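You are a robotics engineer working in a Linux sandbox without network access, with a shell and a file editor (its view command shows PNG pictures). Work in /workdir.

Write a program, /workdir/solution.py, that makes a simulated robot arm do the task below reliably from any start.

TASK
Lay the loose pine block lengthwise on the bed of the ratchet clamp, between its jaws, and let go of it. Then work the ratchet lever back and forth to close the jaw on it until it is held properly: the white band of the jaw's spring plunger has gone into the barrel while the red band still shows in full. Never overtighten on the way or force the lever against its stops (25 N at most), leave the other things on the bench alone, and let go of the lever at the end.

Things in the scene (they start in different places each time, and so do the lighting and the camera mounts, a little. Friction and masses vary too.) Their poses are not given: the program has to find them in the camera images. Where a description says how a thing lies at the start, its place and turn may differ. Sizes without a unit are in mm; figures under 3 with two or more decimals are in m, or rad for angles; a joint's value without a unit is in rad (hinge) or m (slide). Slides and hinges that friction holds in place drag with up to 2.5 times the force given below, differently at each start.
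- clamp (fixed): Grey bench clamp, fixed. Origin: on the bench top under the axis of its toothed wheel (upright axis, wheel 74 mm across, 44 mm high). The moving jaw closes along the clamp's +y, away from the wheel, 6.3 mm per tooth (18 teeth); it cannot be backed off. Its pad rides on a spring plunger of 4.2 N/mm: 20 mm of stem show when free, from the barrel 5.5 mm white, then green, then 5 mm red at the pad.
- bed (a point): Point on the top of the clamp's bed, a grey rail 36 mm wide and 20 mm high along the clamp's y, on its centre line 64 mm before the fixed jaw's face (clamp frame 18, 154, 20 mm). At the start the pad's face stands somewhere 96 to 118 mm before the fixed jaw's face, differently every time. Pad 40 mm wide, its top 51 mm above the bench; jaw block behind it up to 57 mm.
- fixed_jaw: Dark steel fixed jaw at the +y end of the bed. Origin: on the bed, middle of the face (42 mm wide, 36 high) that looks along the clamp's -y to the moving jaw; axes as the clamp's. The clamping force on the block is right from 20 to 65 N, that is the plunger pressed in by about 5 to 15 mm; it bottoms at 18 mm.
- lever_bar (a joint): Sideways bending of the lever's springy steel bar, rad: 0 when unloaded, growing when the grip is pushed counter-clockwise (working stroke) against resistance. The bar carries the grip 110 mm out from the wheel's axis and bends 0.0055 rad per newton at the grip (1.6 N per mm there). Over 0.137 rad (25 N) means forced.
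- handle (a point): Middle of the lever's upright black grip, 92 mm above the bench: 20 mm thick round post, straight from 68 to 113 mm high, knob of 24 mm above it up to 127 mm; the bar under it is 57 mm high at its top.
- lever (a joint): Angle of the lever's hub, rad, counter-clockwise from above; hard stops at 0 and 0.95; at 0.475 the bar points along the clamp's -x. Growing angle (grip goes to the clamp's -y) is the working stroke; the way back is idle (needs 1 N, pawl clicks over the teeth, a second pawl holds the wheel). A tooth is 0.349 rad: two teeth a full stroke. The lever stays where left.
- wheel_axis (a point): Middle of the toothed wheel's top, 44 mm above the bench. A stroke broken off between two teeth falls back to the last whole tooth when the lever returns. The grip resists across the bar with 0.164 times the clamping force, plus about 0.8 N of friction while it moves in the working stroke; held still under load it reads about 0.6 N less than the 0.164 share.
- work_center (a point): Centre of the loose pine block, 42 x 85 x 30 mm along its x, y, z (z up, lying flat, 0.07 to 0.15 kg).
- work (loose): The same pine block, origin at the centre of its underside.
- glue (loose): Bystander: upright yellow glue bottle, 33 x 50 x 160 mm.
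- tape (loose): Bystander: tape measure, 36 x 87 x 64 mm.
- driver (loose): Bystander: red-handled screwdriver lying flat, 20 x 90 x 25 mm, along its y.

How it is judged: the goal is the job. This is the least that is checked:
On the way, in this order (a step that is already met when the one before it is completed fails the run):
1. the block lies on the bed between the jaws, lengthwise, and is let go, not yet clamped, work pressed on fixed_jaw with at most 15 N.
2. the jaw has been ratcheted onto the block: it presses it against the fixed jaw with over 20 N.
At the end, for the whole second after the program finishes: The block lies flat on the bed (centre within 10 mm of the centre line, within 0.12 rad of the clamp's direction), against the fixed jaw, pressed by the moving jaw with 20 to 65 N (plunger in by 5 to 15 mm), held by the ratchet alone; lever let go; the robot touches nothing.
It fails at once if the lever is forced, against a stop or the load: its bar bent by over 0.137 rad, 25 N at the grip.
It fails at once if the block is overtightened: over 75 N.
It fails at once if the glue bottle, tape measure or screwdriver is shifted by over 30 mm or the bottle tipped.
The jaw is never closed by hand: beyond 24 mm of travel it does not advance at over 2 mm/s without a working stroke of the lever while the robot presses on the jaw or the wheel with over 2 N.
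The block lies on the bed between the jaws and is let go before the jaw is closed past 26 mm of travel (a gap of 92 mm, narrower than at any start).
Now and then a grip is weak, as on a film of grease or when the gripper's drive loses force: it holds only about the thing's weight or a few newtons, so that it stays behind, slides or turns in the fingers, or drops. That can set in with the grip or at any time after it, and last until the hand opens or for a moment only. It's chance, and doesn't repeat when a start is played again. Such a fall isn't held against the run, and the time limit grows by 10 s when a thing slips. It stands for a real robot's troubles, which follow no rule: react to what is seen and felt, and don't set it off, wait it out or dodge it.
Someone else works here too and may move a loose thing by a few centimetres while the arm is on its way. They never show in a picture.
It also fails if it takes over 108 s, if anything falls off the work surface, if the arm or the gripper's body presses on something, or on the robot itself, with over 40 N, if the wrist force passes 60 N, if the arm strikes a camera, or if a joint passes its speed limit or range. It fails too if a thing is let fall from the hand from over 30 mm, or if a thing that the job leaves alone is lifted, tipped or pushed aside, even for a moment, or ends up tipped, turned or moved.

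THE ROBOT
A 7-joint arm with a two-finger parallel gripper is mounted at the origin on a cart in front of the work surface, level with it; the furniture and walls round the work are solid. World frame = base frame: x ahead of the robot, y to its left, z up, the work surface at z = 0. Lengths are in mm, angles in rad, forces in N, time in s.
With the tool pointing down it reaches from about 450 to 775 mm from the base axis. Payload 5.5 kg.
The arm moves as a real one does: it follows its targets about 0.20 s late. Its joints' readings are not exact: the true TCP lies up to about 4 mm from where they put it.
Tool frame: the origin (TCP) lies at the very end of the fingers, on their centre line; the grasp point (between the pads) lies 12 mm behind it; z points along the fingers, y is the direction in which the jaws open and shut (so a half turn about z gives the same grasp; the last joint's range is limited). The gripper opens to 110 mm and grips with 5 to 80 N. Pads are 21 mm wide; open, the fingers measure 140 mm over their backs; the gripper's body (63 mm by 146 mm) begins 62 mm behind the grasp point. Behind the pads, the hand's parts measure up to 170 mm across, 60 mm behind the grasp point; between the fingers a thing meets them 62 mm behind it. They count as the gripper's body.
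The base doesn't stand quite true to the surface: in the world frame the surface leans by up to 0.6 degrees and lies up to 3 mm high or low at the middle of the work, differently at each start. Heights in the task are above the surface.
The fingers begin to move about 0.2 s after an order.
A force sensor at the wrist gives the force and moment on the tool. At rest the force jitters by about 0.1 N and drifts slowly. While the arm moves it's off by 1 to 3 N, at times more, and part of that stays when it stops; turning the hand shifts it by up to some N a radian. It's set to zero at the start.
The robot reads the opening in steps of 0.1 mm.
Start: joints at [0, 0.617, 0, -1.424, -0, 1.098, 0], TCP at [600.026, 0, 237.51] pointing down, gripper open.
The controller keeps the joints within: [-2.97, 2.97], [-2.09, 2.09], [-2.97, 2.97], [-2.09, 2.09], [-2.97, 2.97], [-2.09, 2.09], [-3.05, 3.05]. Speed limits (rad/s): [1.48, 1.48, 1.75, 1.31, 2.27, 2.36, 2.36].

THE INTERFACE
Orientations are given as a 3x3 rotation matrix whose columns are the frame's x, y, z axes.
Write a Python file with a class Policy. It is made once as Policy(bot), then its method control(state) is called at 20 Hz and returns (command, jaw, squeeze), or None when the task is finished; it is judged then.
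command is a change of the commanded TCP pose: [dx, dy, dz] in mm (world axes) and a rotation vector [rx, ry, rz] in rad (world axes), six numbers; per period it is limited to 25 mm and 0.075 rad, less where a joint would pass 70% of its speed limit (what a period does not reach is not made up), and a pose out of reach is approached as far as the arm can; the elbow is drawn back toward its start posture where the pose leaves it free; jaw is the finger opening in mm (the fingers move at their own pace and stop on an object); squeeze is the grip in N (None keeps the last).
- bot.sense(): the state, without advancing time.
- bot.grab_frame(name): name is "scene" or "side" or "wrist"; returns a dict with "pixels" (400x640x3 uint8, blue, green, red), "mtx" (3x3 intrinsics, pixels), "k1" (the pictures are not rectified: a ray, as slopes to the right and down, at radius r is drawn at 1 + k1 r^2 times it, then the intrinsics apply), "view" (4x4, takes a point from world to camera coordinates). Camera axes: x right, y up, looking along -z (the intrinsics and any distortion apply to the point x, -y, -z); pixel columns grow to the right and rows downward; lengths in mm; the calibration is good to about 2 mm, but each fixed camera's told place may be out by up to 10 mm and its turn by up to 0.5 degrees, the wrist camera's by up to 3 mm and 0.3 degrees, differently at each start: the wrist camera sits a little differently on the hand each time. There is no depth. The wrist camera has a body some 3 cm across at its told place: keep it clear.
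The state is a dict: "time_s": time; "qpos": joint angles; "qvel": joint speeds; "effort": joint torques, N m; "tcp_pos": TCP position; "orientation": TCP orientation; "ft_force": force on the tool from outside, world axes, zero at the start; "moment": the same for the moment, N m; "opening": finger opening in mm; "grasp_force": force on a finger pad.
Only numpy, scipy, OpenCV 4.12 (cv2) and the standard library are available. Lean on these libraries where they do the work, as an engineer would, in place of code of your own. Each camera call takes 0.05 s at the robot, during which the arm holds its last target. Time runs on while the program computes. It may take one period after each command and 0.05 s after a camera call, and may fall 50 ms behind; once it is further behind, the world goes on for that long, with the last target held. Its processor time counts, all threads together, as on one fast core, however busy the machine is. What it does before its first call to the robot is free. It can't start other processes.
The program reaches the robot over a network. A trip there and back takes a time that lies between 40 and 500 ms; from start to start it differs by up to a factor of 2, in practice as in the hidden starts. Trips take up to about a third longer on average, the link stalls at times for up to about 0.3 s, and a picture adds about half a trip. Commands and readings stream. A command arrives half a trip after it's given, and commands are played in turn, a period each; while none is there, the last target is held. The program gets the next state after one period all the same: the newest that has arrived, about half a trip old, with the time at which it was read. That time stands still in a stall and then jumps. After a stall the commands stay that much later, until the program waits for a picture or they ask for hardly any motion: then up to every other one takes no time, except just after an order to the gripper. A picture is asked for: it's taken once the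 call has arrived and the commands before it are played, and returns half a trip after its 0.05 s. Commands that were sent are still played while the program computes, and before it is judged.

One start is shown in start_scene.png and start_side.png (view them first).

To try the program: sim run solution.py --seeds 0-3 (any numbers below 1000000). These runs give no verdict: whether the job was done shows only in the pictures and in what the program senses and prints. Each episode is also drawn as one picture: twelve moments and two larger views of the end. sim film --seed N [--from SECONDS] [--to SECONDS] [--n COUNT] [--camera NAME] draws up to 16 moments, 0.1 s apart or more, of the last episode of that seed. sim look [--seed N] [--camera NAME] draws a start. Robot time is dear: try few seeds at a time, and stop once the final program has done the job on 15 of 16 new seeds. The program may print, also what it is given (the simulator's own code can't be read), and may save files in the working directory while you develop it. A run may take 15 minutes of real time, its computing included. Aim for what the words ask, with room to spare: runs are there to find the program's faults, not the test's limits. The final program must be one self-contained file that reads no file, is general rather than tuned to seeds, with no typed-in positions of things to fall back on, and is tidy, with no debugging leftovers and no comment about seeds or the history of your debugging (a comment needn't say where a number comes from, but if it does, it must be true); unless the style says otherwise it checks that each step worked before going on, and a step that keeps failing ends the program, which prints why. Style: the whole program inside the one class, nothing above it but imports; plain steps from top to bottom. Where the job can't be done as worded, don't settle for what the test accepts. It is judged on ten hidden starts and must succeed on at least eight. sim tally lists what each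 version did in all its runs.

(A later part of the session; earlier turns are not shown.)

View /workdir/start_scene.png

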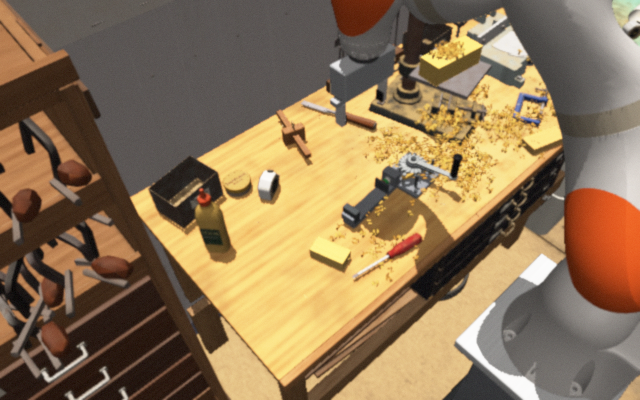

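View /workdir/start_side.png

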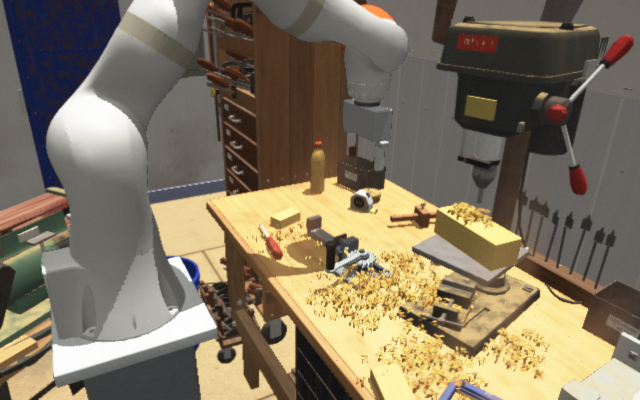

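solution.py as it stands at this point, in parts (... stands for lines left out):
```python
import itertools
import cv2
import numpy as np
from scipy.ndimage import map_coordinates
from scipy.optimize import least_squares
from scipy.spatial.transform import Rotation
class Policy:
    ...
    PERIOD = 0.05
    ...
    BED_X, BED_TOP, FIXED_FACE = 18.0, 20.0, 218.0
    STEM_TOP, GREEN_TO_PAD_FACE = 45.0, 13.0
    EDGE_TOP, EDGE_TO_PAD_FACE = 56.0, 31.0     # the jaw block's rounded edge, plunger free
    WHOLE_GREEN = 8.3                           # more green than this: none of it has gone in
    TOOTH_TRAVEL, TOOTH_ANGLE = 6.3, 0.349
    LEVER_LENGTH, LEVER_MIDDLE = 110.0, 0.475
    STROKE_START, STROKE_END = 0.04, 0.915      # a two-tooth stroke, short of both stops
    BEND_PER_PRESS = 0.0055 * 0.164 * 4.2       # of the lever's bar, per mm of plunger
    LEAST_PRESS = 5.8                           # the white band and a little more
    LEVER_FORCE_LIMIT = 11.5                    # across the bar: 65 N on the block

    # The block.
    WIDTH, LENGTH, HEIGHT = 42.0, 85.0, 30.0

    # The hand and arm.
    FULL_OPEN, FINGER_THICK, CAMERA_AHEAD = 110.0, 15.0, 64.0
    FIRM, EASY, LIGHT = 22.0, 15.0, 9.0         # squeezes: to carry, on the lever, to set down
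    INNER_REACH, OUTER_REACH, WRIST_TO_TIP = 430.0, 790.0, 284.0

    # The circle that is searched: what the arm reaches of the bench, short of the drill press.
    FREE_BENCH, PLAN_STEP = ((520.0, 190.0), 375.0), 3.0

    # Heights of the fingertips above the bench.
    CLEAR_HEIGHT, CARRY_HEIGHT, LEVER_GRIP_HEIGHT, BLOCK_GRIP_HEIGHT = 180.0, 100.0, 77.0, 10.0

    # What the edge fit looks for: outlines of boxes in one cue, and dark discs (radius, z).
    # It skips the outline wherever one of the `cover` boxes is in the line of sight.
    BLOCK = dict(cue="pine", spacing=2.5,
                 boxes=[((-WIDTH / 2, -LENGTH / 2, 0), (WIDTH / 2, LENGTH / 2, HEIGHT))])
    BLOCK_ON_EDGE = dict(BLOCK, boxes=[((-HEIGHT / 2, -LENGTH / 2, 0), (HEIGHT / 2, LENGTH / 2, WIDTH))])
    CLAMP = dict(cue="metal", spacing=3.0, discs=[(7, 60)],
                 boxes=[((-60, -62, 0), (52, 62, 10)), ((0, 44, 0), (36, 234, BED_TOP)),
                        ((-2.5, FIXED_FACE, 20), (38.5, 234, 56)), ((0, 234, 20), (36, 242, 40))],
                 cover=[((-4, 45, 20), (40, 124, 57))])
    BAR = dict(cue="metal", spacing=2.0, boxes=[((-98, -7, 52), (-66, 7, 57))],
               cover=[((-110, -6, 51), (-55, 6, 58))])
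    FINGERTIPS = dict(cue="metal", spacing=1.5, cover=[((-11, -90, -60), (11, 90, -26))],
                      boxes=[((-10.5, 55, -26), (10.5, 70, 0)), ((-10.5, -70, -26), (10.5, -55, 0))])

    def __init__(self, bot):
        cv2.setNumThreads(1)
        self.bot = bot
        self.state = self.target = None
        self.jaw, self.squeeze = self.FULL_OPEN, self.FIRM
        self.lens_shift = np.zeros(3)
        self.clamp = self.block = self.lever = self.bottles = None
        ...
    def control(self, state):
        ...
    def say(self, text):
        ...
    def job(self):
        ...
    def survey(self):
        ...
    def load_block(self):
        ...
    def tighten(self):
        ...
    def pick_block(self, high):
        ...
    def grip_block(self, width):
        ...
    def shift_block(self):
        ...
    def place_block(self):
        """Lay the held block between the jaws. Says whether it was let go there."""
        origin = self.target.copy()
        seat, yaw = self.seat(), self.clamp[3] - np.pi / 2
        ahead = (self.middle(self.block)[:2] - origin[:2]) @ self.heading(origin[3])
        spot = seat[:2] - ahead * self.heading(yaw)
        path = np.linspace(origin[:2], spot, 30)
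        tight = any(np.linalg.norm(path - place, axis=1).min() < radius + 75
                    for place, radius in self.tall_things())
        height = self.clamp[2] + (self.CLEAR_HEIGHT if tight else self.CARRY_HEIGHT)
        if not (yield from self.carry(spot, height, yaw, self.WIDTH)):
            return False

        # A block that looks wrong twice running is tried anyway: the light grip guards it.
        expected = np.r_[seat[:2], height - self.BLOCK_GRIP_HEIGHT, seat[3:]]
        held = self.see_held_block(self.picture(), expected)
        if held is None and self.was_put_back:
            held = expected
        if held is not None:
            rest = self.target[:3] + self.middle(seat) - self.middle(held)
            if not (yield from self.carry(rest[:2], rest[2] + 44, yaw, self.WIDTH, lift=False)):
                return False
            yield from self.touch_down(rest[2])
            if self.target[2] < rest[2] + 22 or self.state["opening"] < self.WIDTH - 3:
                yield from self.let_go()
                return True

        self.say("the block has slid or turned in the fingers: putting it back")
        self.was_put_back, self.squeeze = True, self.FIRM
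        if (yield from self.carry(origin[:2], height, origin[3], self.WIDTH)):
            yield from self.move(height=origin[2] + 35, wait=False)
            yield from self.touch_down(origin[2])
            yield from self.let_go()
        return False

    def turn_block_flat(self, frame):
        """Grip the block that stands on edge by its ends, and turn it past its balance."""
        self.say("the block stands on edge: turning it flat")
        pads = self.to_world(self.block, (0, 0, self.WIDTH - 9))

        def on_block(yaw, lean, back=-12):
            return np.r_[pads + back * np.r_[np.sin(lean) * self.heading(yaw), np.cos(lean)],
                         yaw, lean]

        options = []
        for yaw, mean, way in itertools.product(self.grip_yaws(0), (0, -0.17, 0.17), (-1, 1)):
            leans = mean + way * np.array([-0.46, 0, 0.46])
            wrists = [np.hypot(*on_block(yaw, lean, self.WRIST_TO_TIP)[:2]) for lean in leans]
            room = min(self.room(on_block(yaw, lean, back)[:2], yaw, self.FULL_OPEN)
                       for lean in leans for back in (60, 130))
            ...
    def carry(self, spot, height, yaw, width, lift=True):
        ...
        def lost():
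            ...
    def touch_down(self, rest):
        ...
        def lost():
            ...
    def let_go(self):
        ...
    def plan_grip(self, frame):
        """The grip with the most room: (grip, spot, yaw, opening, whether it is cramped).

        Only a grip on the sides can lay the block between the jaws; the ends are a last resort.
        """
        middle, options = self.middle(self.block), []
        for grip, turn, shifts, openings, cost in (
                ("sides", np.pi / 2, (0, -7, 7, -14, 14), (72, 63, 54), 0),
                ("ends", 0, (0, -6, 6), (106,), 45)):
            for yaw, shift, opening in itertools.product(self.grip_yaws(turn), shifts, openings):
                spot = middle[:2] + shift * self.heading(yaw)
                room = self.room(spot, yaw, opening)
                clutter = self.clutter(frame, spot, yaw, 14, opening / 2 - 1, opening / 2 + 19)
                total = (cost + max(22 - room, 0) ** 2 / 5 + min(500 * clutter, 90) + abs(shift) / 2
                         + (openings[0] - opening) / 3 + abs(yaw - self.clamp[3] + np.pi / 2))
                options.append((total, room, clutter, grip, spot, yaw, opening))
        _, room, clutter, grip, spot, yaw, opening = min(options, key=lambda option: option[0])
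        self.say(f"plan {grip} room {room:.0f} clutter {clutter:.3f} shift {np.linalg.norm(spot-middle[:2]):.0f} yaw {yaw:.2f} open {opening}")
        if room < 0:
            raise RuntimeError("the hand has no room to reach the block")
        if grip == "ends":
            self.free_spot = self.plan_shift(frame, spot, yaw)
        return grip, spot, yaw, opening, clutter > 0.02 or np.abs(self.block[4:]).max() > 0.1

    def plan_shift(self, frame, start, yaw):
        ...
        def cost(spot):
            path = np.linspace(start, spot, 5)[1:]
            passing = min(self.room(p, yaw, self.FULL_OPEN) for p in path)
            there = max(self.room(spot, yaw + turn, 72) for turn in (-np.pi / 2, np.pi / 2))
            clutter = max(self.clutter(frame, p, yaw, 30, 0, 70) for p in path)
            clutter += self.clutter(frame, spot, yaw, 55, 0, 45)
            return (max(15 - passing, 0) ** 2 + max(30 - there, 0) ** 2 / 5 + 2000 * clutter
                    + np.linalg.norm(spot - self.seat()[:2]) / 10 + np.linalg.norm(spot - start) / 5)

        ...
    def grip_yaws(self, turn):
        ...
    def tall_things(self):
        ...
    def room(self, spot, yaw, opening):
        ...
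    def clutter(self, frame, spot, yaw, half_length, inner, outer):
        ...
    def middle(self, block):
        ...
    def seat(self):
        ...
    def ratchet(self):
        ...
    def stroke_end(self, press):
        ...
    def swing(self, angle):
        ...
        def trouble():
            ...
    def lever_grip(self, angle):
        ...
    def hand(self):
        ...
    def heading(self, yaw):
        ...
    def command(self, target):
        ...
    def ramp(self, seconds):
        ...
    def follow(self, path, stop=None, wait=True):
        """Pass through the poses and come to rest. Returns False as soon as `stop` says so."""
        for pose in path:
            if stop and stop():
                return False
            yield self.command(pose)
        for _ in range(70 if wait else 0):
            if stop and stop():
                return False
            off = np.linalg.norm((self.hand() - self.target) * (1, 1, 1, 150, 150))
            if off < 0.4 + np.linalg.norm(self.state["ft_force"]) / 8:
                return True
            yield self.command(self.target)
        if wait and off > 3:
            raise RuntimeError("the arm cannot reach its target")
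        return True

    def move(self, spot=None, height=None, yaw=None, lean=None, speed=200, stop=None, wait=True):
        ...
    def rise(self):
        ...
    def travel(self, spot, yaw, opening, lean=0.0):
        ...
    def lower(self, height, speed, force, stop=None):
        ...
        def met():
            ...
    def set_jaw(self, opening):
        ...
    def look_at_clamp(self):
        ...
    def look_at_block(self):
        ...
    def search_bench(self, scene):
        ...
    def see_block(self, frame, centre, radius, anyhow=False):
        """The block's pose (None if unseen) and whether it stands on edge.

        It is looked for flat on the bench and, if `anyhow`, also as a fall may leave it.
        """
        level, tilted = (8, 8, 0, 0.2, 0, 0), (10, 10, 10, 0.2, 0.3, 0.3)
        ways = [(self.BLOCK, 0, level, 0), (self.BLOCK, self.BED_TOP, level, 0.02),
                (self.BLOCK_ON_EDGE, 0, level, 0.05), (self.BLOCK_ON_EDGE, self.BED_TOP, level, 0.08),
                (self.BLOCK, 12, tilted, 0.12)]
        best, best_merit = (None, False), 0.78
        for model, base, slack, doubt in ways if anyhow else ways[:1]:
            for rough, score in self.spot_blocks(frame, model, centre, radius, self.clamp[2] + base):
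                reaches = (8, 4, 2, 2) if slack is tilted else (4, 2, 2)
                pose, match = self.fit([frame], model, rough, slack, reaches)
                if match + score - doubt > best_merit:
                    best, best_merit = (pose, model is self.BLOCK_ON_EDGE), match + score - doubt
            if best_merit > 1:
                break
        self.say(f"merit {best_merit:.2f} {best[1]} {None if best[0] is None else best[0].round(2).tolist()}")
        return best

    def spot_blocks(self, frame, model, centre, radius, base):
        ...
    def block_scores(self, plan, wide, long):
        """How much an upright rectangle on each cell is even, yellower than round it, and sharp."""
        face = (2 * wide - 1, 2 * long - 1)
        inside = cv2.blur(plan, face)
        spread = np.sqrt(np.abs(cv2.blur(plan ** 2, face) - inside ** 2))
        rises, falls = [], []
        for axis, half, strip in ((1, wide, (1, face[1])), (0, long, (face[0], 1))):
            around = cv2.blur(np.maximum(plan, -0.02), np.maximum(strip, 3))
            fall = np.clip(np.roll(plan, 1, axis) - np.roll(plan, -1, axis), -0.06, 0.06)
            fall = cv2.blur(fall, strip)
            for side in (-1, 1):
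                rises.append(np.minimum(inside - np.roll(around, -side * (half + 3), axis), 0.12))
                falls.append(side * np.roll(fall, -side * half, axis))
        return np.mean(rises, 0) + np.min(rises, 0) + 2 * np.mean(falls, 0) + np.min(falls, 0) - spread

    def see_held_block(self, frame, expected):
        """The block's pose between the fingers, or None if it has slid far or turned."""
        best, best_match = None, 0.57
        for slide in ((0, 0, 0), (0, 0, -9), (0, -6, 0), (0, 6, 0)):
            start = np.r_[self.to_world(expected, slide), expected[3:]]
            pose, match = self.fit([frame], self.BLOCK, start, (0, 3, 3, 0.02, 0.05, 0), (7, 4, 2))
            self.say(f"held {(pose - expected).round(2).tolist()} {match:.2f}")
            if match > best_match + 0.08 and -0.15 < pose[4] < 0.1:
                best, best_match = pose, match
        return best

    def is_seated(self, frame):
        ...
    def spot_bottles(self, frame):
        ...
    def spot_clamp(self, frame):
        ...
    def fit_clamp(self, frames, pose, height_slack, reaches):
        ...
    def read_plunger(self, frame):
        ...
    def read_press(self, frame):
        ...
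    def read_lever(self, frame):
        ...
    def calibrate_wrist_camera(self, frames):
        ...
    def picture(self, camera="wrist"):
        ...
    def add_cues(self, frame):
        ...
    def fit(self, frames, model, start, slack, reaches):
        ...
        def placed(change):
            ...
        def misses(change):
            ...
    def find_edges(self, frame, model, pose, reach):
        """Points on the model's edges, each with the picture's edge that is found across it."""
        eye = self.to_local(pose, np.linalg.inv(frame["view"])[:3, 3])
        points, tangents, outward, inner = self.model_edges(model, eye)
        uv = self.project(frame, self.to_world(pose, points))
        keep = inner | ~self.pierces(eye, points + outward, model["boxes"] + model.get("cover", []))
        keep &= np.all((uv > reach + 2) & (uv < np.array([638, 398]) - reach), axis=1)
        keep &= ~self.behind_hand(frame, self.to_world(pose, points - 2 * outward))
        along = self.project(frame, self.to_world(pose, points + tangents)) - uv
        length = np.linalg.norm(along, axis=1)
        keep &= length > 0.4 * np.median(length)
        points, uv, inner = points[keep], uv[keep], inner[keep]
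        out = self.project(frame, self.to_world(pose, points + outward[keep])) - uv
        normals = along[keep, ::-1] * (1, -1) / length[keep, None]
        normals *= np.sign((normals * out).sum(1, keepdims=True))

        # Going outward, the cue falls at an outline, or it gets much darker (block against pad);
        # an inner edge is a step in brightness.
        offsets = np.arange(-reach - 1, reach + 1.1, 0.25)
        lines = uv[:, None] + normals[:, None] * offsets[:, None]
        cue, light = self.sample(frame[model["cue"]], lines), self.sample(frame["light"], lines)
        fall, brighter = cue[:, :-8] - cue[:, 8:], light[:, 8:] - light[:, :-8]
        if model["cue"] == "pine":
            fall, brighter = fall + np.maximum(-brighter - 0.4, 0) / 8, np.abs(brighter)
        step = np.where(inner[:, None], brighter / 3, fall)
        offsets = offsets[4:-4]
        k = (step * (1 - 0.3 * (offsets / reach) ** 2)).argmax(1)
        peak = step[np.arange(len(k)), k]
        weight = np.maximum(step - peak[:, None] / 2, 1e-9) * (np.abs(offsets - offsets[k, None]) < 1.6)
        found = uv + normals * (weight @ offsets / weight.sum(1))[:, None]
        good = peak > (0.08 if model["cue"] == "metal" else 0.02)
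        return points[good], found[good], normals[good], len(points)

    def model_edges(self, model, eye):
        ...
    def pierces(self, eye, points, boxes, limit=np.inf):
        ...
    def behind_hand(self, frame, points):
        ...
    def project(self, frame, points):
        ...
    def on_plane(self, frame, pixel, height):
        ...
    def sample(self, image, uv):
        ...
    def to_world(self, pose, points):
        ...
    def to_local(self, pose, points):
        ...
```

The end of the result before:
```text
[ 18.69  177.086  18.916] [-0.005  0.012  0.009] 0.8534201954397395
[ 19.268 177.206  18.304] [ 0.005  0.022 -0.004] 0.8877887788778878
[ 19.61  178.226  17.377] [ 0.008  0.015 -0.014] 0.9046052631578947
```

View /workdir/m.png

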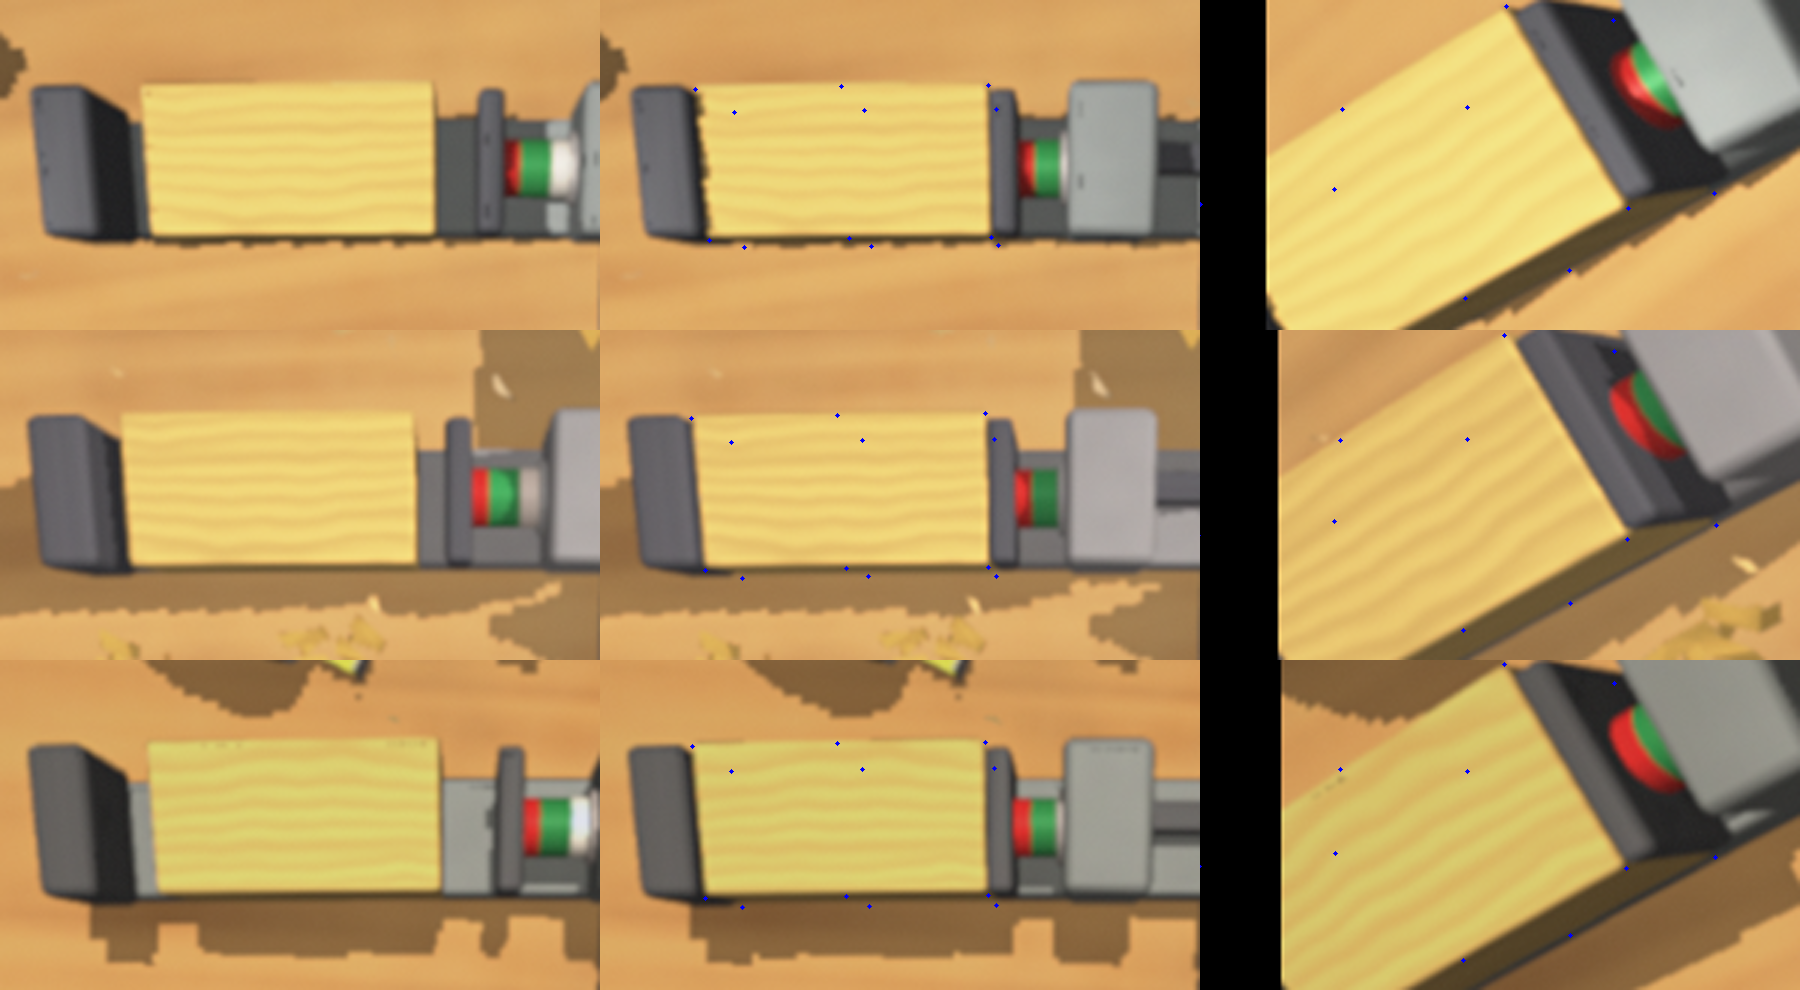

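```bash
cd /workdir && cp solution.py solution_dbg.py && python3 - <<'E'
import re
s=open('solution.py').read()
for k in ('plan {grip}','merit {best','held {(pose','seat {x'):
    lines=[l for l in s.split('\n') if k in l and 'self.say' in l]
    assert len(lines)==1,k
    s=s.replace(lines[0]+'\n','')
def rep(a,b):
    global s
    assert s.count(a)==1,a
    s=s.replace(a,b)
rep('''    BLOCK_ON_EDGE = dict(BLOCK, boxes=[((-HEIGHT / 2, -LENGTH / 2, 0), (HEIGHT / 2, LENGTH / 2, WIDTH))])
''','''    ON_EDGE = dict(cue="pine", spacing=2.5,
                   boxes=[((-HEIGHT / 2, -LENGTH / 2, 0), (HEIGHT / 2, LENGTH / 2, WIDTH))])
''')
s=s.replace("self.BLOCK_ON_EDGE","self.ON_EDGE")
rep('''(55, 6, 58))])''' if False else '''                      boxes=[((-10.5, 55, -26), (10.5, 70, 0)), ((-10.5, -70, -26), (10.5, -55, 0))])
''','''                      boxes=[((-10.5, 55, -26), (10.5, 70, 0)),
                             ((-10.5, -70, -26), (10.5, -55, 0))])
''')
rep("FULL_OPEN, FINGER_THICK, CAMERA_AHEAD = 110.0, 15.0, 64.0","FULL_OPEN, CAMERA_AHEAD = 110.0, 64.0")
assert 'FINGER_THICK' not in s
rep("# A block that looks wrong twice running is tried anyway: the light grip guards it.","# Once it has been put back, a block that looks wrong is tried anyway, in the light grip.")
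rep('''        """The block's pose between the fingers, or None if it has slid far or turned."""
''','''        """The block's pose between the fingers, or None if it has slid far or turned.

        A pose that has slid is believed only if it fits clearly better.
        """
''')
rep('''            for rough, score in self.spot_blocks(frame, model, centre, radius, self.clamp[2] + base):
                reaches = (8, 4, 2, 2) if slack is tilted else (4, 2, 2)
''','''            reaches = (8, 4, 2, 2) if slack is tilted else (4, 2, 2)
            floor = self.clamp[2] + base
            for rough, score in self.spot_blocks(frame, model, centre, radius, floor):
''')
rep('''        return np.mean(rises, 0) + np.min(rises, 0) + 2 * np.mean(falls, 0) + np.min(falls, 0) - spread
''','''        stands_out = np.mean(rises, 0) + np.min(rises, 0)
        return stands_out + 2 * np.mean(falls, 0) + np.min(falls, 0) - spread
''')
rep('''        weight = np.maximum(step - peak[:, None] / 2, 1e-9) * (np.abs(offsets - offsets[k, None]) < 1.6)
''','''        near = np.abs(offsets - offsets[k, None]) < 1.6
        weight = np.maximum(step - peak[:, None] / 2, 1e-9) * near
''')
rep('''        for _ in range(70 if wait else 0):
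''','''        if not wait:
            return True
        for _ in range(70):
''')
rep("if wait and off > 3:","if off > 3:")
rep('''        def on_block(yaw, lean, back=-12):
            return np.r_[pads + back * np.r_[np.sin(lean) * self.heading(yaw), np.cos(lean)],
                         yaw, lean]
''','''        def on_block(yaw, lean, back=-12):
            """The pose of the point `back` behind the pads, by default the fingertips."""
            axis = np.r_[np.sin(lean) * self.heading(yaw), np.cos(lean)]
            return np.r_[pads + back * axis, yaw, lean]
''')
open('solution.py','w').write(s)
E
awk 'length>100{print FILENAME": "FNR": "length}' solution.py; python3 -m pyflakes solution.py 2>&1 | head; for c in $(grep -oE "\b[A-Z][A-Z_]{3,}\b" solution.py | sort -u); do n=$(grep -c "\b$c\b" solution.py); [ $n -lt 2 ] && echo unused $c; done; grep -n "say(" solution.py; sed -n 205,275p solution.py
```

```text
solution.py: 320: 101
unused WARP_INVERSE_MAP
78:            self.say(f"giving up: {reason}")
81:    def say(self, text):
103:        self.say(f"clamp found, gap {self.FIXED_FACE - self.pad_face:.1f} mm")
119:                self.say("the block lies on the bed")
121:            self.say("the block does not lie right")
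136:                self.say(f"done: the white band is in, {green:.1f} mm of green shows")
149:            self.say("something is in the way above the block")
155:            self.say("the block is not where it was")
162:            self.say("the fingers touch something beside the block")
173:        self.say(f"bad grip on the block, opening {self.state['opening']:.0f} mm")
179:        self.say("moving the block to a freer place")
212:        self.say("the block has slid or turned in the fingers: putting it back")
222:        self.say("the block stands on edge: turning it flat")
269:            self.say("the block has slipped out")
375:            self.say(f"plunger at {press:+.1f} mm")
403:        self.say("the lever slipped or resisted: letting go to look")
524:                self.say("the block is not under the hand: searching the bench")
            if not (yield from self.carry(rest[:2], rest[2] + 44, yaw, self.WIDTH, lift=False)):
                return False
            yield from self.touch_down(rest[2])
            if self.target[2] < rest[2] + 22 or self.state["opening"] < self.WIDTH - 3:
                yield from self.let_go()
                return True

        self.say("the block has slid or turned in the fingers: putting it back")
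        self.was_put_back, self.squeeze = True, self.FIRM
        if (yield from self.carry(origin[:2], height, origin[3], self.WIDTH)):
            yield from self.move(height=origin[2] + 35, wait=False)
            yield from self.touch_down(origin[2])
            yield from self.let_go()
        return False

    def turn_block_flat(self, frame):
        """Grip the block that stands on edge by its ends, and turn it past its balance."""
        self.say("the block stands on edge: turning it flat")
        pads = self.to_world(self.block, (0, 0, self.WIDTH - 9))

        def on_block(yaw, lean, back=-12):
            """The pose of the point `back` behind the pads, by default the fingertips."""
            axis = np.r_[np.sin(lean) * self.heading(yaw), np.cos(lean)]
            return np.r_[pads + back * axis, yaw, lean]

        options = []
        for yaw, mean, way in itertools.product(self.grip_yaws(0), (0, -0.17, 0.17), (-1, 1)):
            leans = mean + way * np.array([-0.46, 0, 0.46])
            wrists = [np.hypot(*on_block(yaw, lean, self.WRIST_TO_TIP)[:2]) for lean in leans]
            room = min(self.room(on_block(yaw, lean, back)[:2], yaw, self.FULL_OPEN)
                       for lean in leans for back in (60, 130))
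            landing = pads[:2] + 25 * way * self.heading(yaw)
            if room > 3 and self.INNER_REACH - 20 < min(wrists) and max(wrists) < self.OUTER_REACH:
                cost = (max(20 - room, 0) / 20 + 3 * self.clutter(frame, landing, yaw, 25, 0, 45)
                        + abs(mean) + abs(yaw - self.target[3]) / 20)
                options.append((cost, yaw, leans[0], leans[-1], landing))
        if not options or self.clutter(frame, pads[:2], self.block[3], 14, 52, 72) > 0.1:
            raise RuntimeError("the block stands on edge where the hand has no room to turn it")
        _, yaw, first, last, landing = min(options, key=lambda option: option[0])

        start = on_block(yaw, first)
        yield from self.move(spot=start[:2], yaw=yaw, lean=first)
        if not ((yield from self.lower(pads[2] + 25, speed=130, force=8))
                and (yield from self.lower(start[2], speed=20, force=5))):
            return
        if (yield from self.grip_block(self.LENGTH)):
            yield from self.move(height=start[2] + 10, wait=False)
            end = on_block(yaw, last)
            yield from self.move(end[:2] + (landing - pads[:2]) / 2, end[2] + 10, lean=last)
            yield from self.touch_down(end[2] - 1)
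            yield from self.let_go()
            self.block[:2] = landing

    def carry(self, spot, height, yaw, width, lift=True):
        """Carry the block there, keeping track of it. Returns False if it is lost on the way."""
        def lost():
            return self.state["opening"] < width - 5

        first_yaw = self.target[3]
        arrived = not lift or (yield from self.move(height=height, stop=lost, wait=False))
        arrived = arrived and (yield from self.move(spot, height, yaw, stop=lost))
        self.block[:2] = self.hand()[:2]
        self.block[3] += self.hand()[3] - first_yaw
        if not arrived:
            self.say("the block has slipped out")
            yield from self.move()
        return arrived

    def touch_down(self, rest):
        """Lower the block in a light grip until it touches, as expected at the height `rest`."""
        width, self.squeeze = self.state["opening"], self.LIGHT
```

```bash
cd /workdir && python3 - <<'E'
s=open('solution.py').read()
a='''                total = (cost + max(22 - room, 0) ** 2 / 5 + min(500 * clutter, 90) + abs(shift) / 2
                         + (openings[0] - opening) / 3 + abs(yaw - self.clamp[3] + np.pi / 2))
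'''
print(s.split('\n')[319])
E
```

```text
                    + np.linalg.norm(spot - self.seat()[:2]) / 10 + np.linalg.norm(spot - start) / 5)
```

```bash
cd /workdir && python3 - <<'E'
s=open('solution.py').read()
a='''            return (max(15 - passing, 0) ** 2 + max(30 - there, 0) ** 2 / 5 + 2000 * clutter
                    + np.linalg.norm(spot - self.seat()[:2]) / 10 + np.linalg.norm(spot - start) / 5)
'''
b='''            way = np.linalg.norm(spot - self.seat()[:2]) / 10 + np.linalg.norm(spot - start) / 5
            return max(15 - passing, 0) ** 2 + max(30 - there, 0) ** 2 / 5 + 2000 * clutter + way
'''
assert a in s
open('solution.py','w').write(s.replace(a,b))
E
sim run solution.py --seeds 200-203
```

```text
seed 200: ran (54.72 s, 0.32 s of it while the program computed)
  peaks (forces smoothed over 0.04 s; joint_speed as a share of its limit): {'wrist_N': 12.89, 'joint_speed': 0.45}
  printed:
      2.3 s  clamp found, gap 116.8 mm
     24.7 s  the block lies on the bed
     30.8 s  plunger at -32.0 mm
     35.8 s  plunger at -23.2 mm
     40.8 s  plunger at -10.6 mm
     45.7 s  plunger at +0.5 mm
     49.6 s  plunger at +7.6 mm
     52.8 s  done: the white band is in, 7.4 mm of green shows
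seed 201: ran (42.73 s, 0.36 s of it while the program computed)
  peaks (forces smoothed over 0.04 s; joint_speed as a share of its limit): {'wrist_N': 18.76, 'joint_speed': 0.53}
  printed:
      2.1 s  clamp found, gap 100.9 mm
     22.7 s  the block lies on the bed
     28.1 s  plunger at -17.0 mm
     32.9 s  plunger at -4.5 mm
     37.9 s  plunger at +7.5 mm
     41.0 s  done: the white band is in, 7.4 mm of green shows
seed 202: ran (50.55 s, 0.37 s of it while the program computed)
  peaks (forces smoothed over 0.04 s; joint_speed as a share of its limit): {'wrist_N': 17.99, 'joint_speed': 0.56}
  printed:
      2.5 s  clamp found, gap 115.0 mm
     23.8 s  the block lies on the bed
     30.4 s  plunger at -30.1 mm
     35.5 s  plunger at -16.7 mm
     40.5 s  plunger at -4.2 mm
     45.6 s  plunger at +7.8 mm
     48.7 s  done: the white band is in, 7.3 mm of green shows
seed 203: ran (41.77 s, 0.31 s of it while the program computed)
  peaks (forces smoothed over 0.04 s; joint_speed as a share of its limit): {'wrist_N': 16.05, 'joint_speed': 0.43}; upsets: ['work was moved 23 mm at 4.2 s']
  printed:
      1.6 s  clamp found, gap 101.4 mm
     22.8 s  the block lies on the bed
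     27.9 s  plunger at -16.7 mm
     32.6 s  plunger at -4.4 mm
     37.4 s  plunger at +7.7 mm
     40.1 s  done: the white band is in, 7.5 mm of green shows
seed 200 drawn, picture: /workdir/pics/film_28_200.png
seed 201 drawn, picture: /workdir/pics/film_28_201.png
seed 202 drawn, picture: /workdir/pics/film_28_202.png
seed 203 drawn, picture: /workdir/pics/film_28_203.png
4 run
```

```bash
cd /workdir && sim run solution.py --seeds 204-207
```

```text
seed 204: ran (56.37 s, 0.32 s of it while the program computed)
  peaks (forces smoothed over 0.04 s; joint_speed as a share of its limit): {'wrist_N': 14.9, 'joint_speed': 0.42}
  printed:
      2.6 s  clamp found, gap 107.3 mm
     11.5 s  the block has slipped out
     31.9 s  the block lies on the bed
     38.1 s  plunger at -23.6 mm
     43.1 s  plunger at -11.0 mm
     48.1 s  plunger at -0.1 mm
     51.8 s  plunger at +7.3 mm
     54.7 s  done: the white band is in, 7.3 mm of green shows
seed 205: ran (49.08 s, 0.38 s of it while the program computed)
  peaks (forces smoothed over 0.04 s; joint_speed as a share of its limit): {'wrist_N': 16.81, 'joint_speed': 0.59}; upsets: ['work was moved 21 mm at 4.0 s']
  printed:
      2.0 s  clamp found, gap 114.1 mm
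     23.2 s  the block lies on the bed
     29.2 s  plunger at -29.5 mm
     34.2 s  plunger at -16.8 mm
     39.1 s  plunger at -4.2 mm
     44.2 s  plunger at +7.6 mm
     47.3 s  done: the white band is in, 7.2 mm of green shows
seed 206: ran (50.8 s, 0.28 s of it while the program computed)
  peaks (forces smoothed over 0.04 s; joint_speed as a share of its limit): {'wrist_N': 19.21, 'joint_speed': 0.46}; upsets: ['work was moved 22 mm at 4.8 s']
  printed:
      2.2 s  clamp found, gap 105.4 mm
     25.3 s  the block lies on the bed
     31.9 s  plunger at -21.1 mm
     36.9 s  plunger at -10.9 mm
     41.9 s  plunger at +0.0 mm
     45.8 s  plunger at +7.9 mm
     49.0 s  done: the white band is in, 6.2 mm of green shows
seed 207: ran (48.14 s, 0.28 s of it while the program computed)
  peaks (forces smoothed over 0.04 s; joint_speed as a share of its limit): {'wrist_N': 16.07, 'joint_speed': 0.43}; upsets: ['work was moved 16 mm at 3.4 s']
  printed:
      2.1 s  clamp found, gap 110.7 mm
     23.9 s  the block lies on the bed
     28.9 s  plunger at -25.9 mm
     33.9 s  plunger at -17.3 mm
     38.7 s  plunger at -4.7 mm
     43.6 s  plunger at +7.5 mm
     46.5 s  done: the white band is in, 7.2 mm of green shows
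seed 204 drawn, picture: /workdir/pics/film_32_204.png
seed 205 drawn, picture: /workdir/pics/film_32_205.png
seed 206 drawn, picture: /workdir/pics/film_32_206.png
seed 207 drawn, picture: /workdir/pics/film_32_207.png
4 run
```

```bash
cd /workdir && sim run solution.py --seeds 208-211
```

```text
seed 208: ran (50.83 s, 0.32 s of it while the program computed)
  peaks (forces smoothed over 0.04 s; joint_speed as a share of its limit): {'wrist_N': 16.75, 'joint_speed': 0.5}
  printed:
      2.3 s  clamp found, gap 116.9 mm
     21.8 s  the block lies on the bed
     28.4 s  plunger at -32.3 mm
     33.3 s  plunger at -23.3 mm
     38.1 s  plunger at -10.7 mm
     42.8 s  plunger at +0.3 mm
     46.4 s  plunger at +7.7 mm
     49.1 s  done: the white band is in, 7.3 mm of green shows
seed 209: ran (45.63 s, 0.4 s of it while the program computed)
  peaks (forces smoothed over 0.04 s; joint_speed as a share of its limit): {'wrist_N': 7.92, 'joint_speed': 0.45}
  printed:
      1.8 s  clamp found, gap 114.8 mm
     20.9 s  the block lies on the bed
     26.7 s  plunger at -30.5 mm
     31.7 s  plunger at -17.1 mm
     36.6 s  plunger at -4.6 mm
     41.3 s  plunger at +7.9 mm
     44.0 s  done: the white band is in, 7.2 mm of green shows
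seed 210: ran (48.82 s, 0.36 s of it while the program computed)
  peaks (forces smoothed over 0.04 s; joint_speed as a share of its limit): {'wrist_N': 15.82, 'joint_speed': 0.55}; upsets: ['work was moved 23 mm at 4.3 s']
  printed:
      2.3 s  clamp found, gap 111.5 mm
     24.4 s  the block lies on the bed
     29.6 s  plunger at -27.0 mm
     34.4 s  plunger at -17.1 mm
     39.2 s  plunger at -4.6 mm
     44.1 s  plunger at +8.1 mm
     47.1 s  done: the white band is in, 7.0 mm of green shows
seed 211: ran (49.9 s, 0.25 s of it while the program computed)
  peaks (forces smoothed over 0.04 s; joint_speed as a share of its limit): {'wrist_N': 16.07, 'joint_speed': 0.46}; upsets: ['work was moved 22 mm at 3.8 s']
  printed:
      1.9 s  clamp found, gap 116.6 mm
     22.6 s  the block lies on the bed
     27.7 s  plunger at -31.7 mm
     32.4 s  plunger at -23.9 mm
     37.2 s  plunger at -11.3 mm
     42.0 s  plunger at -0.4 mm
     45.6 s  plunger at +7.7 mm
     48.3 s  done: the white band is in, 7.2 mm of green shows
seed 208 drawn, picture: /workdir/pics/film_36_208.png
seed 209 drawn, picture: /workdir/pics/film_36_209.png
seed 210 drawn, picture: /workdir/pics/film_36_210.png
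seed 211 drawn, picture: /workdir/pics/film_36_211.png
4 run
```

```bash
cd /workdir && sim run solution.py --seeds 212-215
```

```text
seed 212: ran (58.18 s, 0.45 s of it while the program computed)
  peaks (forces smoothed over 0.04 s; joint_speed as a share of its limit): {'wrist_N': 15.24, 'joint_speed': 0.47}
  printed:
      2.6 s  clamp found, gap 110.6 mm
     25.8 s  the block does not lie right
     31.6 s  the block lies on the bed
     37.6 s  plunger at -26.4 mm
     42.7 s  plunger at -17.1 mm
     48.0 s  plunger at -4.6 mm
     53.2 s  plunger at +7.8 mm
     56.3 s  done: the white band is in, 7.2 mm of green shows
seed 213: ran (55.58 s, 0.34 s of it while the program computed)
  peaks (forces smoothed over 0.04 s; joint_speed as a share of its limit): {'wrist_N': 16.08, 'joint_speed': 0.51}
  printed:
      2.6 s  clamp found, gap 108.8 mm
     29.2 s  the block lies on the bed
     36.4 s  plunger at -23.9 mm
     41.5 s  plunger at -11.1 mm
     46.6 s  plunger at -0.2 mm
     50.6 s  plunger at +7.8 mm
     53.7 s  done: the white band is in, 7.1 mm of green shows
seed 214: ran (49.08 s, 0.34 s of it while the program computed)
  peaks (forces smoothed over 0.04 s; joint_speed as a share of its limit): {'wrist_N': 14.37, 'joint_speed': 0.46}; upsets: ['work was moved 24 mm at 4.3 s']
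  printed:
      2.2 s  clamp found, gap 105.9 mm
     23.8 s  the block lies on the bed
     30.6 s  plunger at -23.2 mm
     35.6 s  plunger at -10.6 mm
     40.6 s  plunger at +0.3 mm
     44.3 s  plunger at +7.4 mm
     47.3 s  done: the white band is in, 7.3 mm of green shows
seed 215: ran (44.23 s, 0.31 s of it while the program computed)
  peaks (forces smoothed over 0.04 s; joint_speed as a share of its limit): {'wrist_N': 15.46, 'joint_speed': 0.45}; upsets: ['work was moved 25 mm at 4.0 s']
  printed:
      1.9 s  clamp found, gap 101.6 mm
     24.3 s  the block lies on the bed
     29.5 s  plunger at -17.1 mm
     34.5 s  plunger at -4.5 mm
     39.4 s  plunger at +7.7 mm
     42.4 s  done: the white band is in, 7.3 mm of green shows
seed 212 drawn, picture: /workdir/pics/film_40_212.png
seed 213 drawn, picture: /workdir/pics/film_40_213.png
seed 214 drawn, picture: /workdir/pics/film_40_214.png
seed 215 drawn, picture: /workdir/pics/film_40_215.png
4 run
```

```bash
cd /workdir && python3 - <<'E'
import cv2,glob,numpy as np
ims=[]
for s in range(200,216):
    im=cv2.imread(glob.glob(f'pics/film_*_{s}.png')[0])
    c=cv2.resize(im[715:845,135:375],None,fx=2,fy=2,interpolation=cv2.INTER_CUBIC)
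    cv2.putText(c,str(s),(5,250),0,0.8,(255,0,0),2); ims.append(c)
cv2.imwrite('m.png',np.vstack([np.hstack(ims[i:i+4]) for i in range(0,16,4)]))
E
sim film --seed 212 --from 17 --to 32 --n 16 --camera wrist; sim film --seed 204 --from 8 --to 15.5 --n 16 --camera wrist; sim tally | tail -8
```

View /workdir/m.png

```text
picture: /workdir/pics/part_8_212.png
picture: /workdir/pics/part_9_204.png
version 6, dev.py: 1 runs, on seeds 100; peak wrist force 20 N, highest fall 1 mm, largest shift of a thing to be left alone 0 mm
version 7, dev.py: 1 runs, on seeds 101; peak wrist force 18 N, highest fall 24 mm, largest shift of a thing to be left alone 0 mm
version 8, dev.py: 1 runs, on seeds 102; peak wrist force 3 N, highest fall 19 mm, largest shift of a thing to be left alone 0 mm
version 9, dev.py: 1 runs, on seeds 102; peak wrist force 65 N, highest fall 19 mm, largest shift of a thing to be left alone 0 mm
version 10, dev.py: 1 runs, on seeds 102; peak wrist force 28 N, highest fall 19 mm, largest shift of a thing to be left alone 0 mm
version 11, dev.py: 1 runs, on seeds 102; peak wrist force 17 N, highest fall 19 mm, largest shift of a thing to be left alone 0 mm
version 12, dev.py: 3 runs, on seeds 2,48,86; peak wrist force 20 N, highest fall 0 mm, largest shift of a thing to be left alone 0 mm
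version 13, solution.py as it stands: 16 runs, on seeds 200-215; peak wrist force 19 N, highest fall 0 mm, largest shift of a thing to be left alone 0 mm
```

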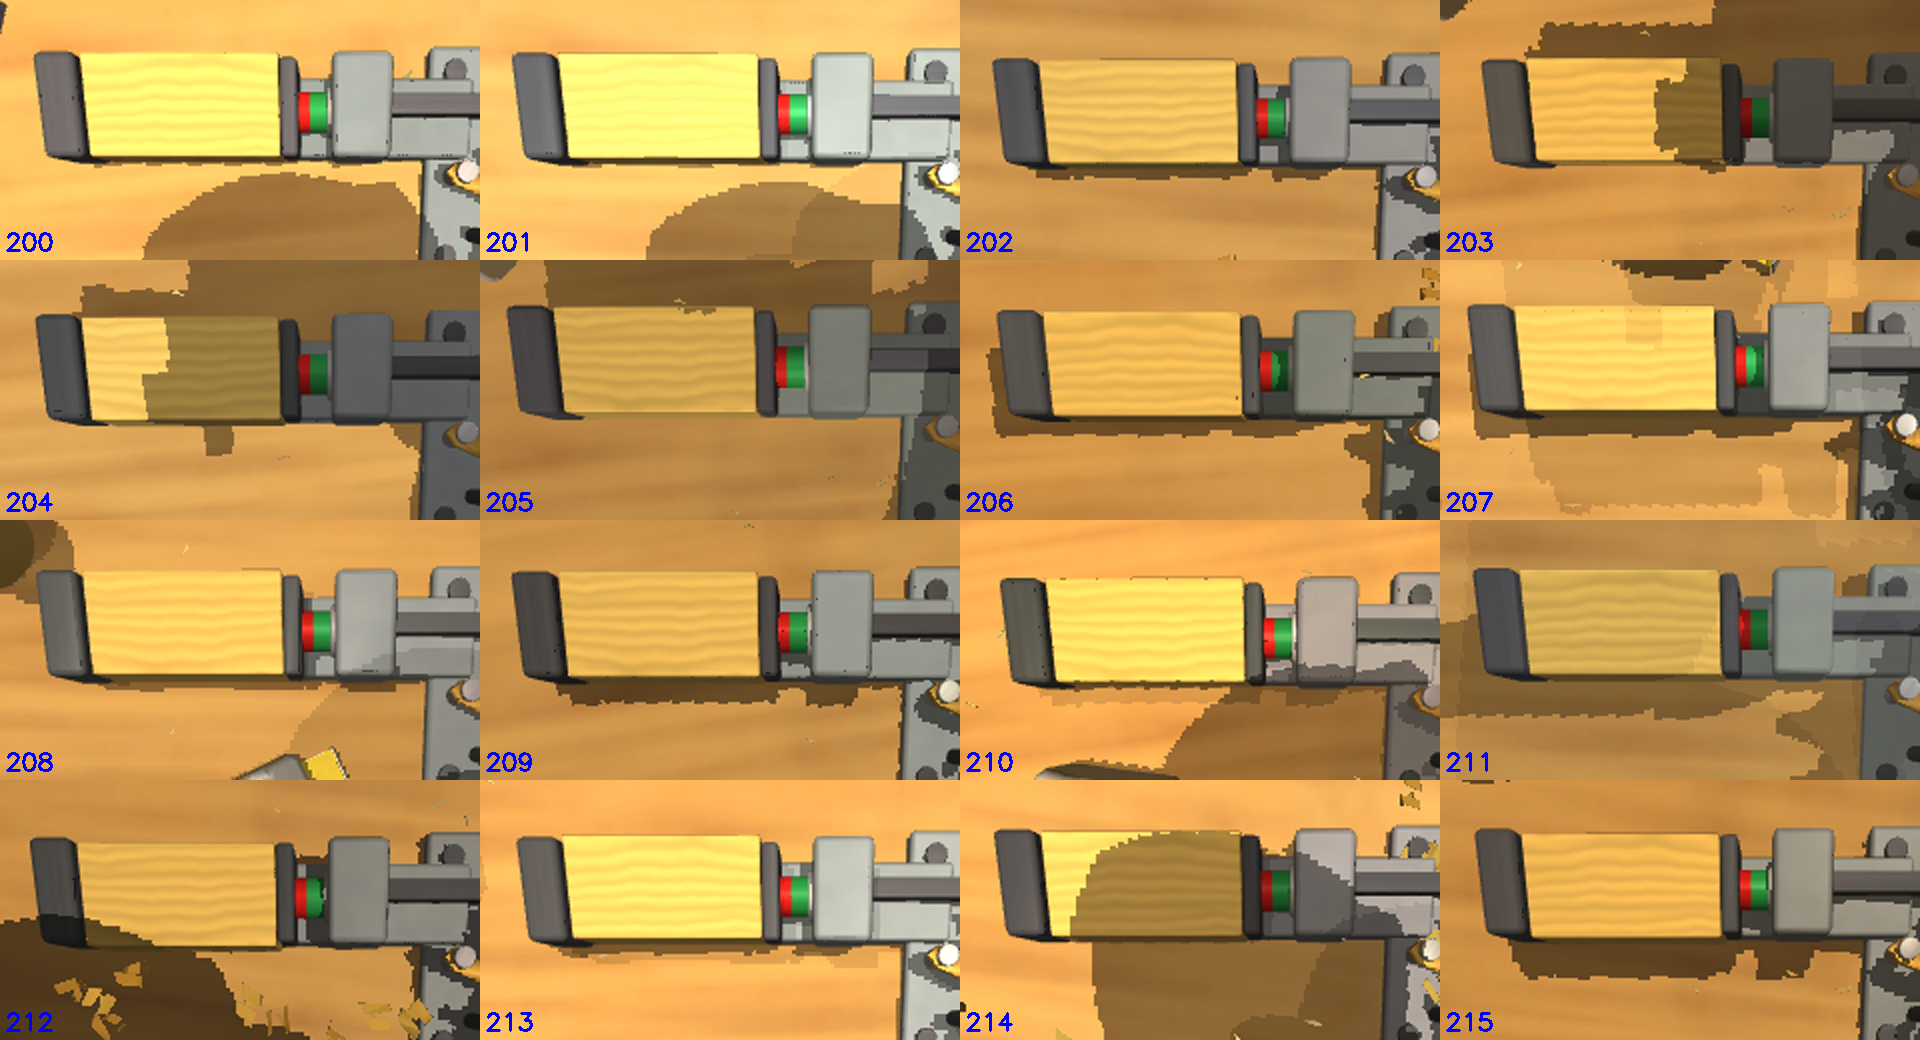

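View /workdir/pics/part_8_212.png

View /workdir/pics/part_9_204.png

```bash
cd /workdir && grep -nE "seed|debug|TODO|open\(|pickle" solution.py; grep -n "#" solution.py | grep -v -- "-----"; awk 'length>100' solution.py | wc -l; head -12 solution.py; sim tally | head -5
```

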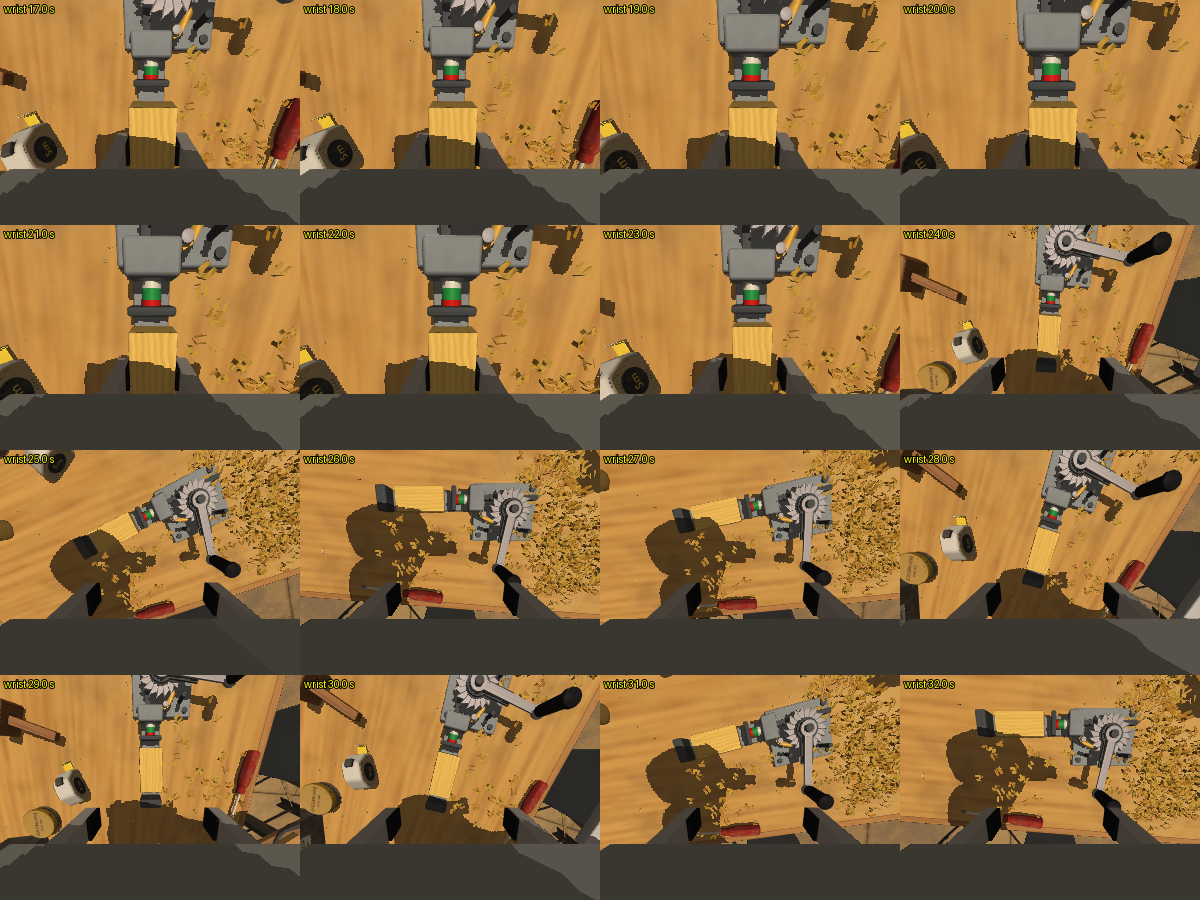

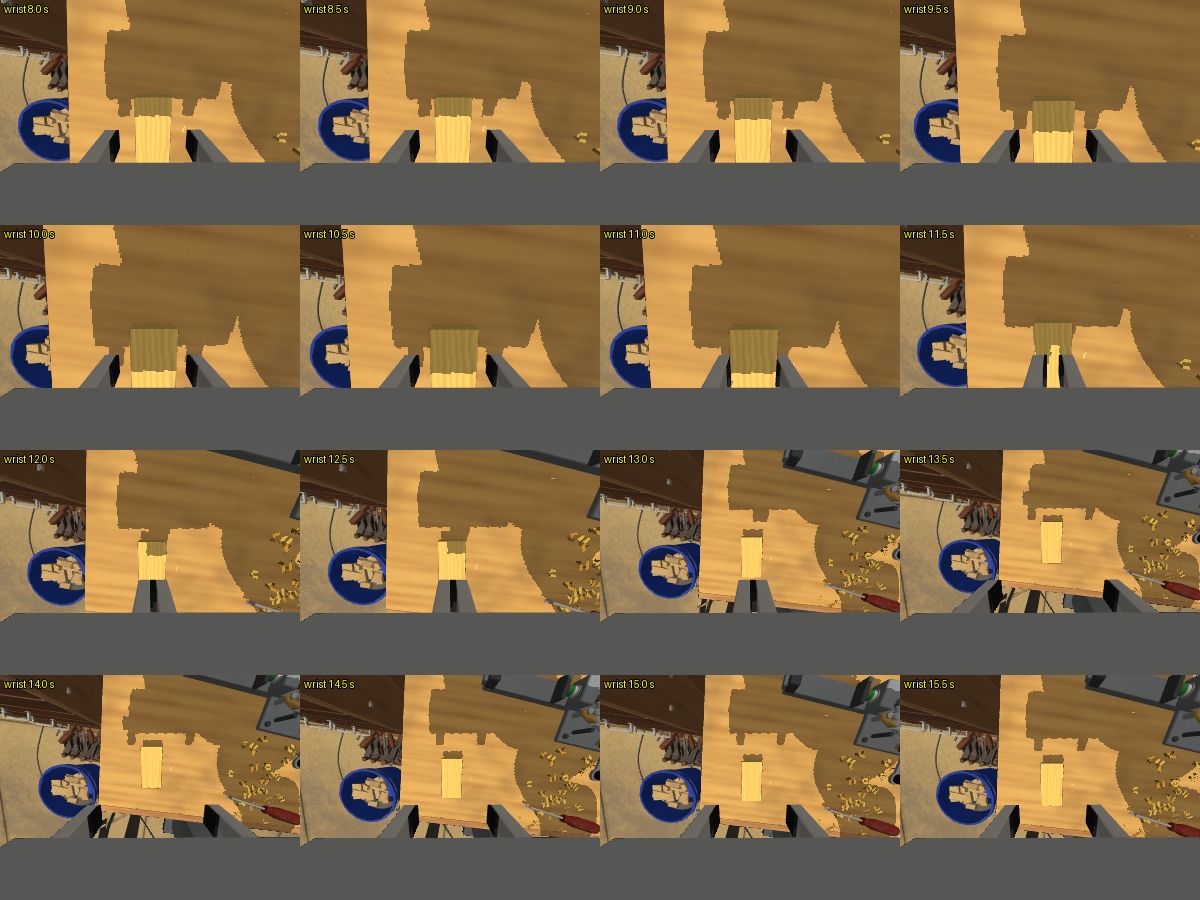

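```text
20:    # The clamp, in its own frame.
23:    EDGE_TOP, EDGE_TO_PAD_FACE = 56.0, 31.0     # the jaw block's rounded edge, plunger free
24:    WHOLE_GREEN = 8.3                           # more green than this: none of it has gone in
27:    STROKE_START, STROKE_END = 0.04, 0.915      # a two-tooth stroke, short of both stops
28:    BEND_PER_PRESS = 0.0055 * 0.164 * 4.2       # of the lever's bar, per mm of plunger
29:    LEAST_PRESS = 5.8                           # the white band and a little more
30:    LEVER_FORCE_LIMIT = 11.5                    # across the bar: 65 N on the block
32:    # The block.
35:    # The hand and arm.
37:    FIRM, EASY, LIGHT = 22.0, 15.0, 9.0         # squeezes: to carry, on the lever, to set down
40:    # The circle that is searched: what the arm reaches of the bench, short of the drill press.
43:    # Heights of the fingertips above the bench.
46:    # What the edge fit looks for: outlines of boxes in one cue, and dark discs (radius, z).
47:    # It skips the outline wherever one of the `cover` boxes is in the line of sight.
198:        # Once it has been put back, a block that looks wrong is tried anyway, in the light grip.
756:        # Red clips in strong light, so lit and shaded wood each get their own usual yellowness.
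814:        # Going outward, the cue falls at an outline, or it gets much darker (block against pad);
815:        # an inner edge is a step in brightness.
0
import itertools

import cv2
import numpy as np
from scipy.ndimage import map_coordinates
from scipy.optimize import least_squares
from scipy.spatial.transform import Rotation


class Policy:
    """Lays the pine block in the ratchet clamp and ratchets the jaw onto it.

versions 1-1: 1 runs
version 2, dev.py: 2 runs, on seeds 2-3; peak wrist force 35 N, highest fall 0 mm, largest shift of a thing to be left alone 0 mm
version 3, dev.py: 4 runs, on seeds 2-5; peak wrist force 17 N, highest fall 0 mm, largest shift of a thing to be left alone 0 mm
version 4, dev.py: 6 runs, on seeds 5,36,48,53,75,86; peak wrist force 17 N, highest fall 0 mm, largest shift of a thing to be left alone 0 mm
version 5, dev.py: 2 runs, on seeds 48,86; peak wrist force 3 N, highest fall 0 mm, largest shift of a thing to be left alone 0 mm
```

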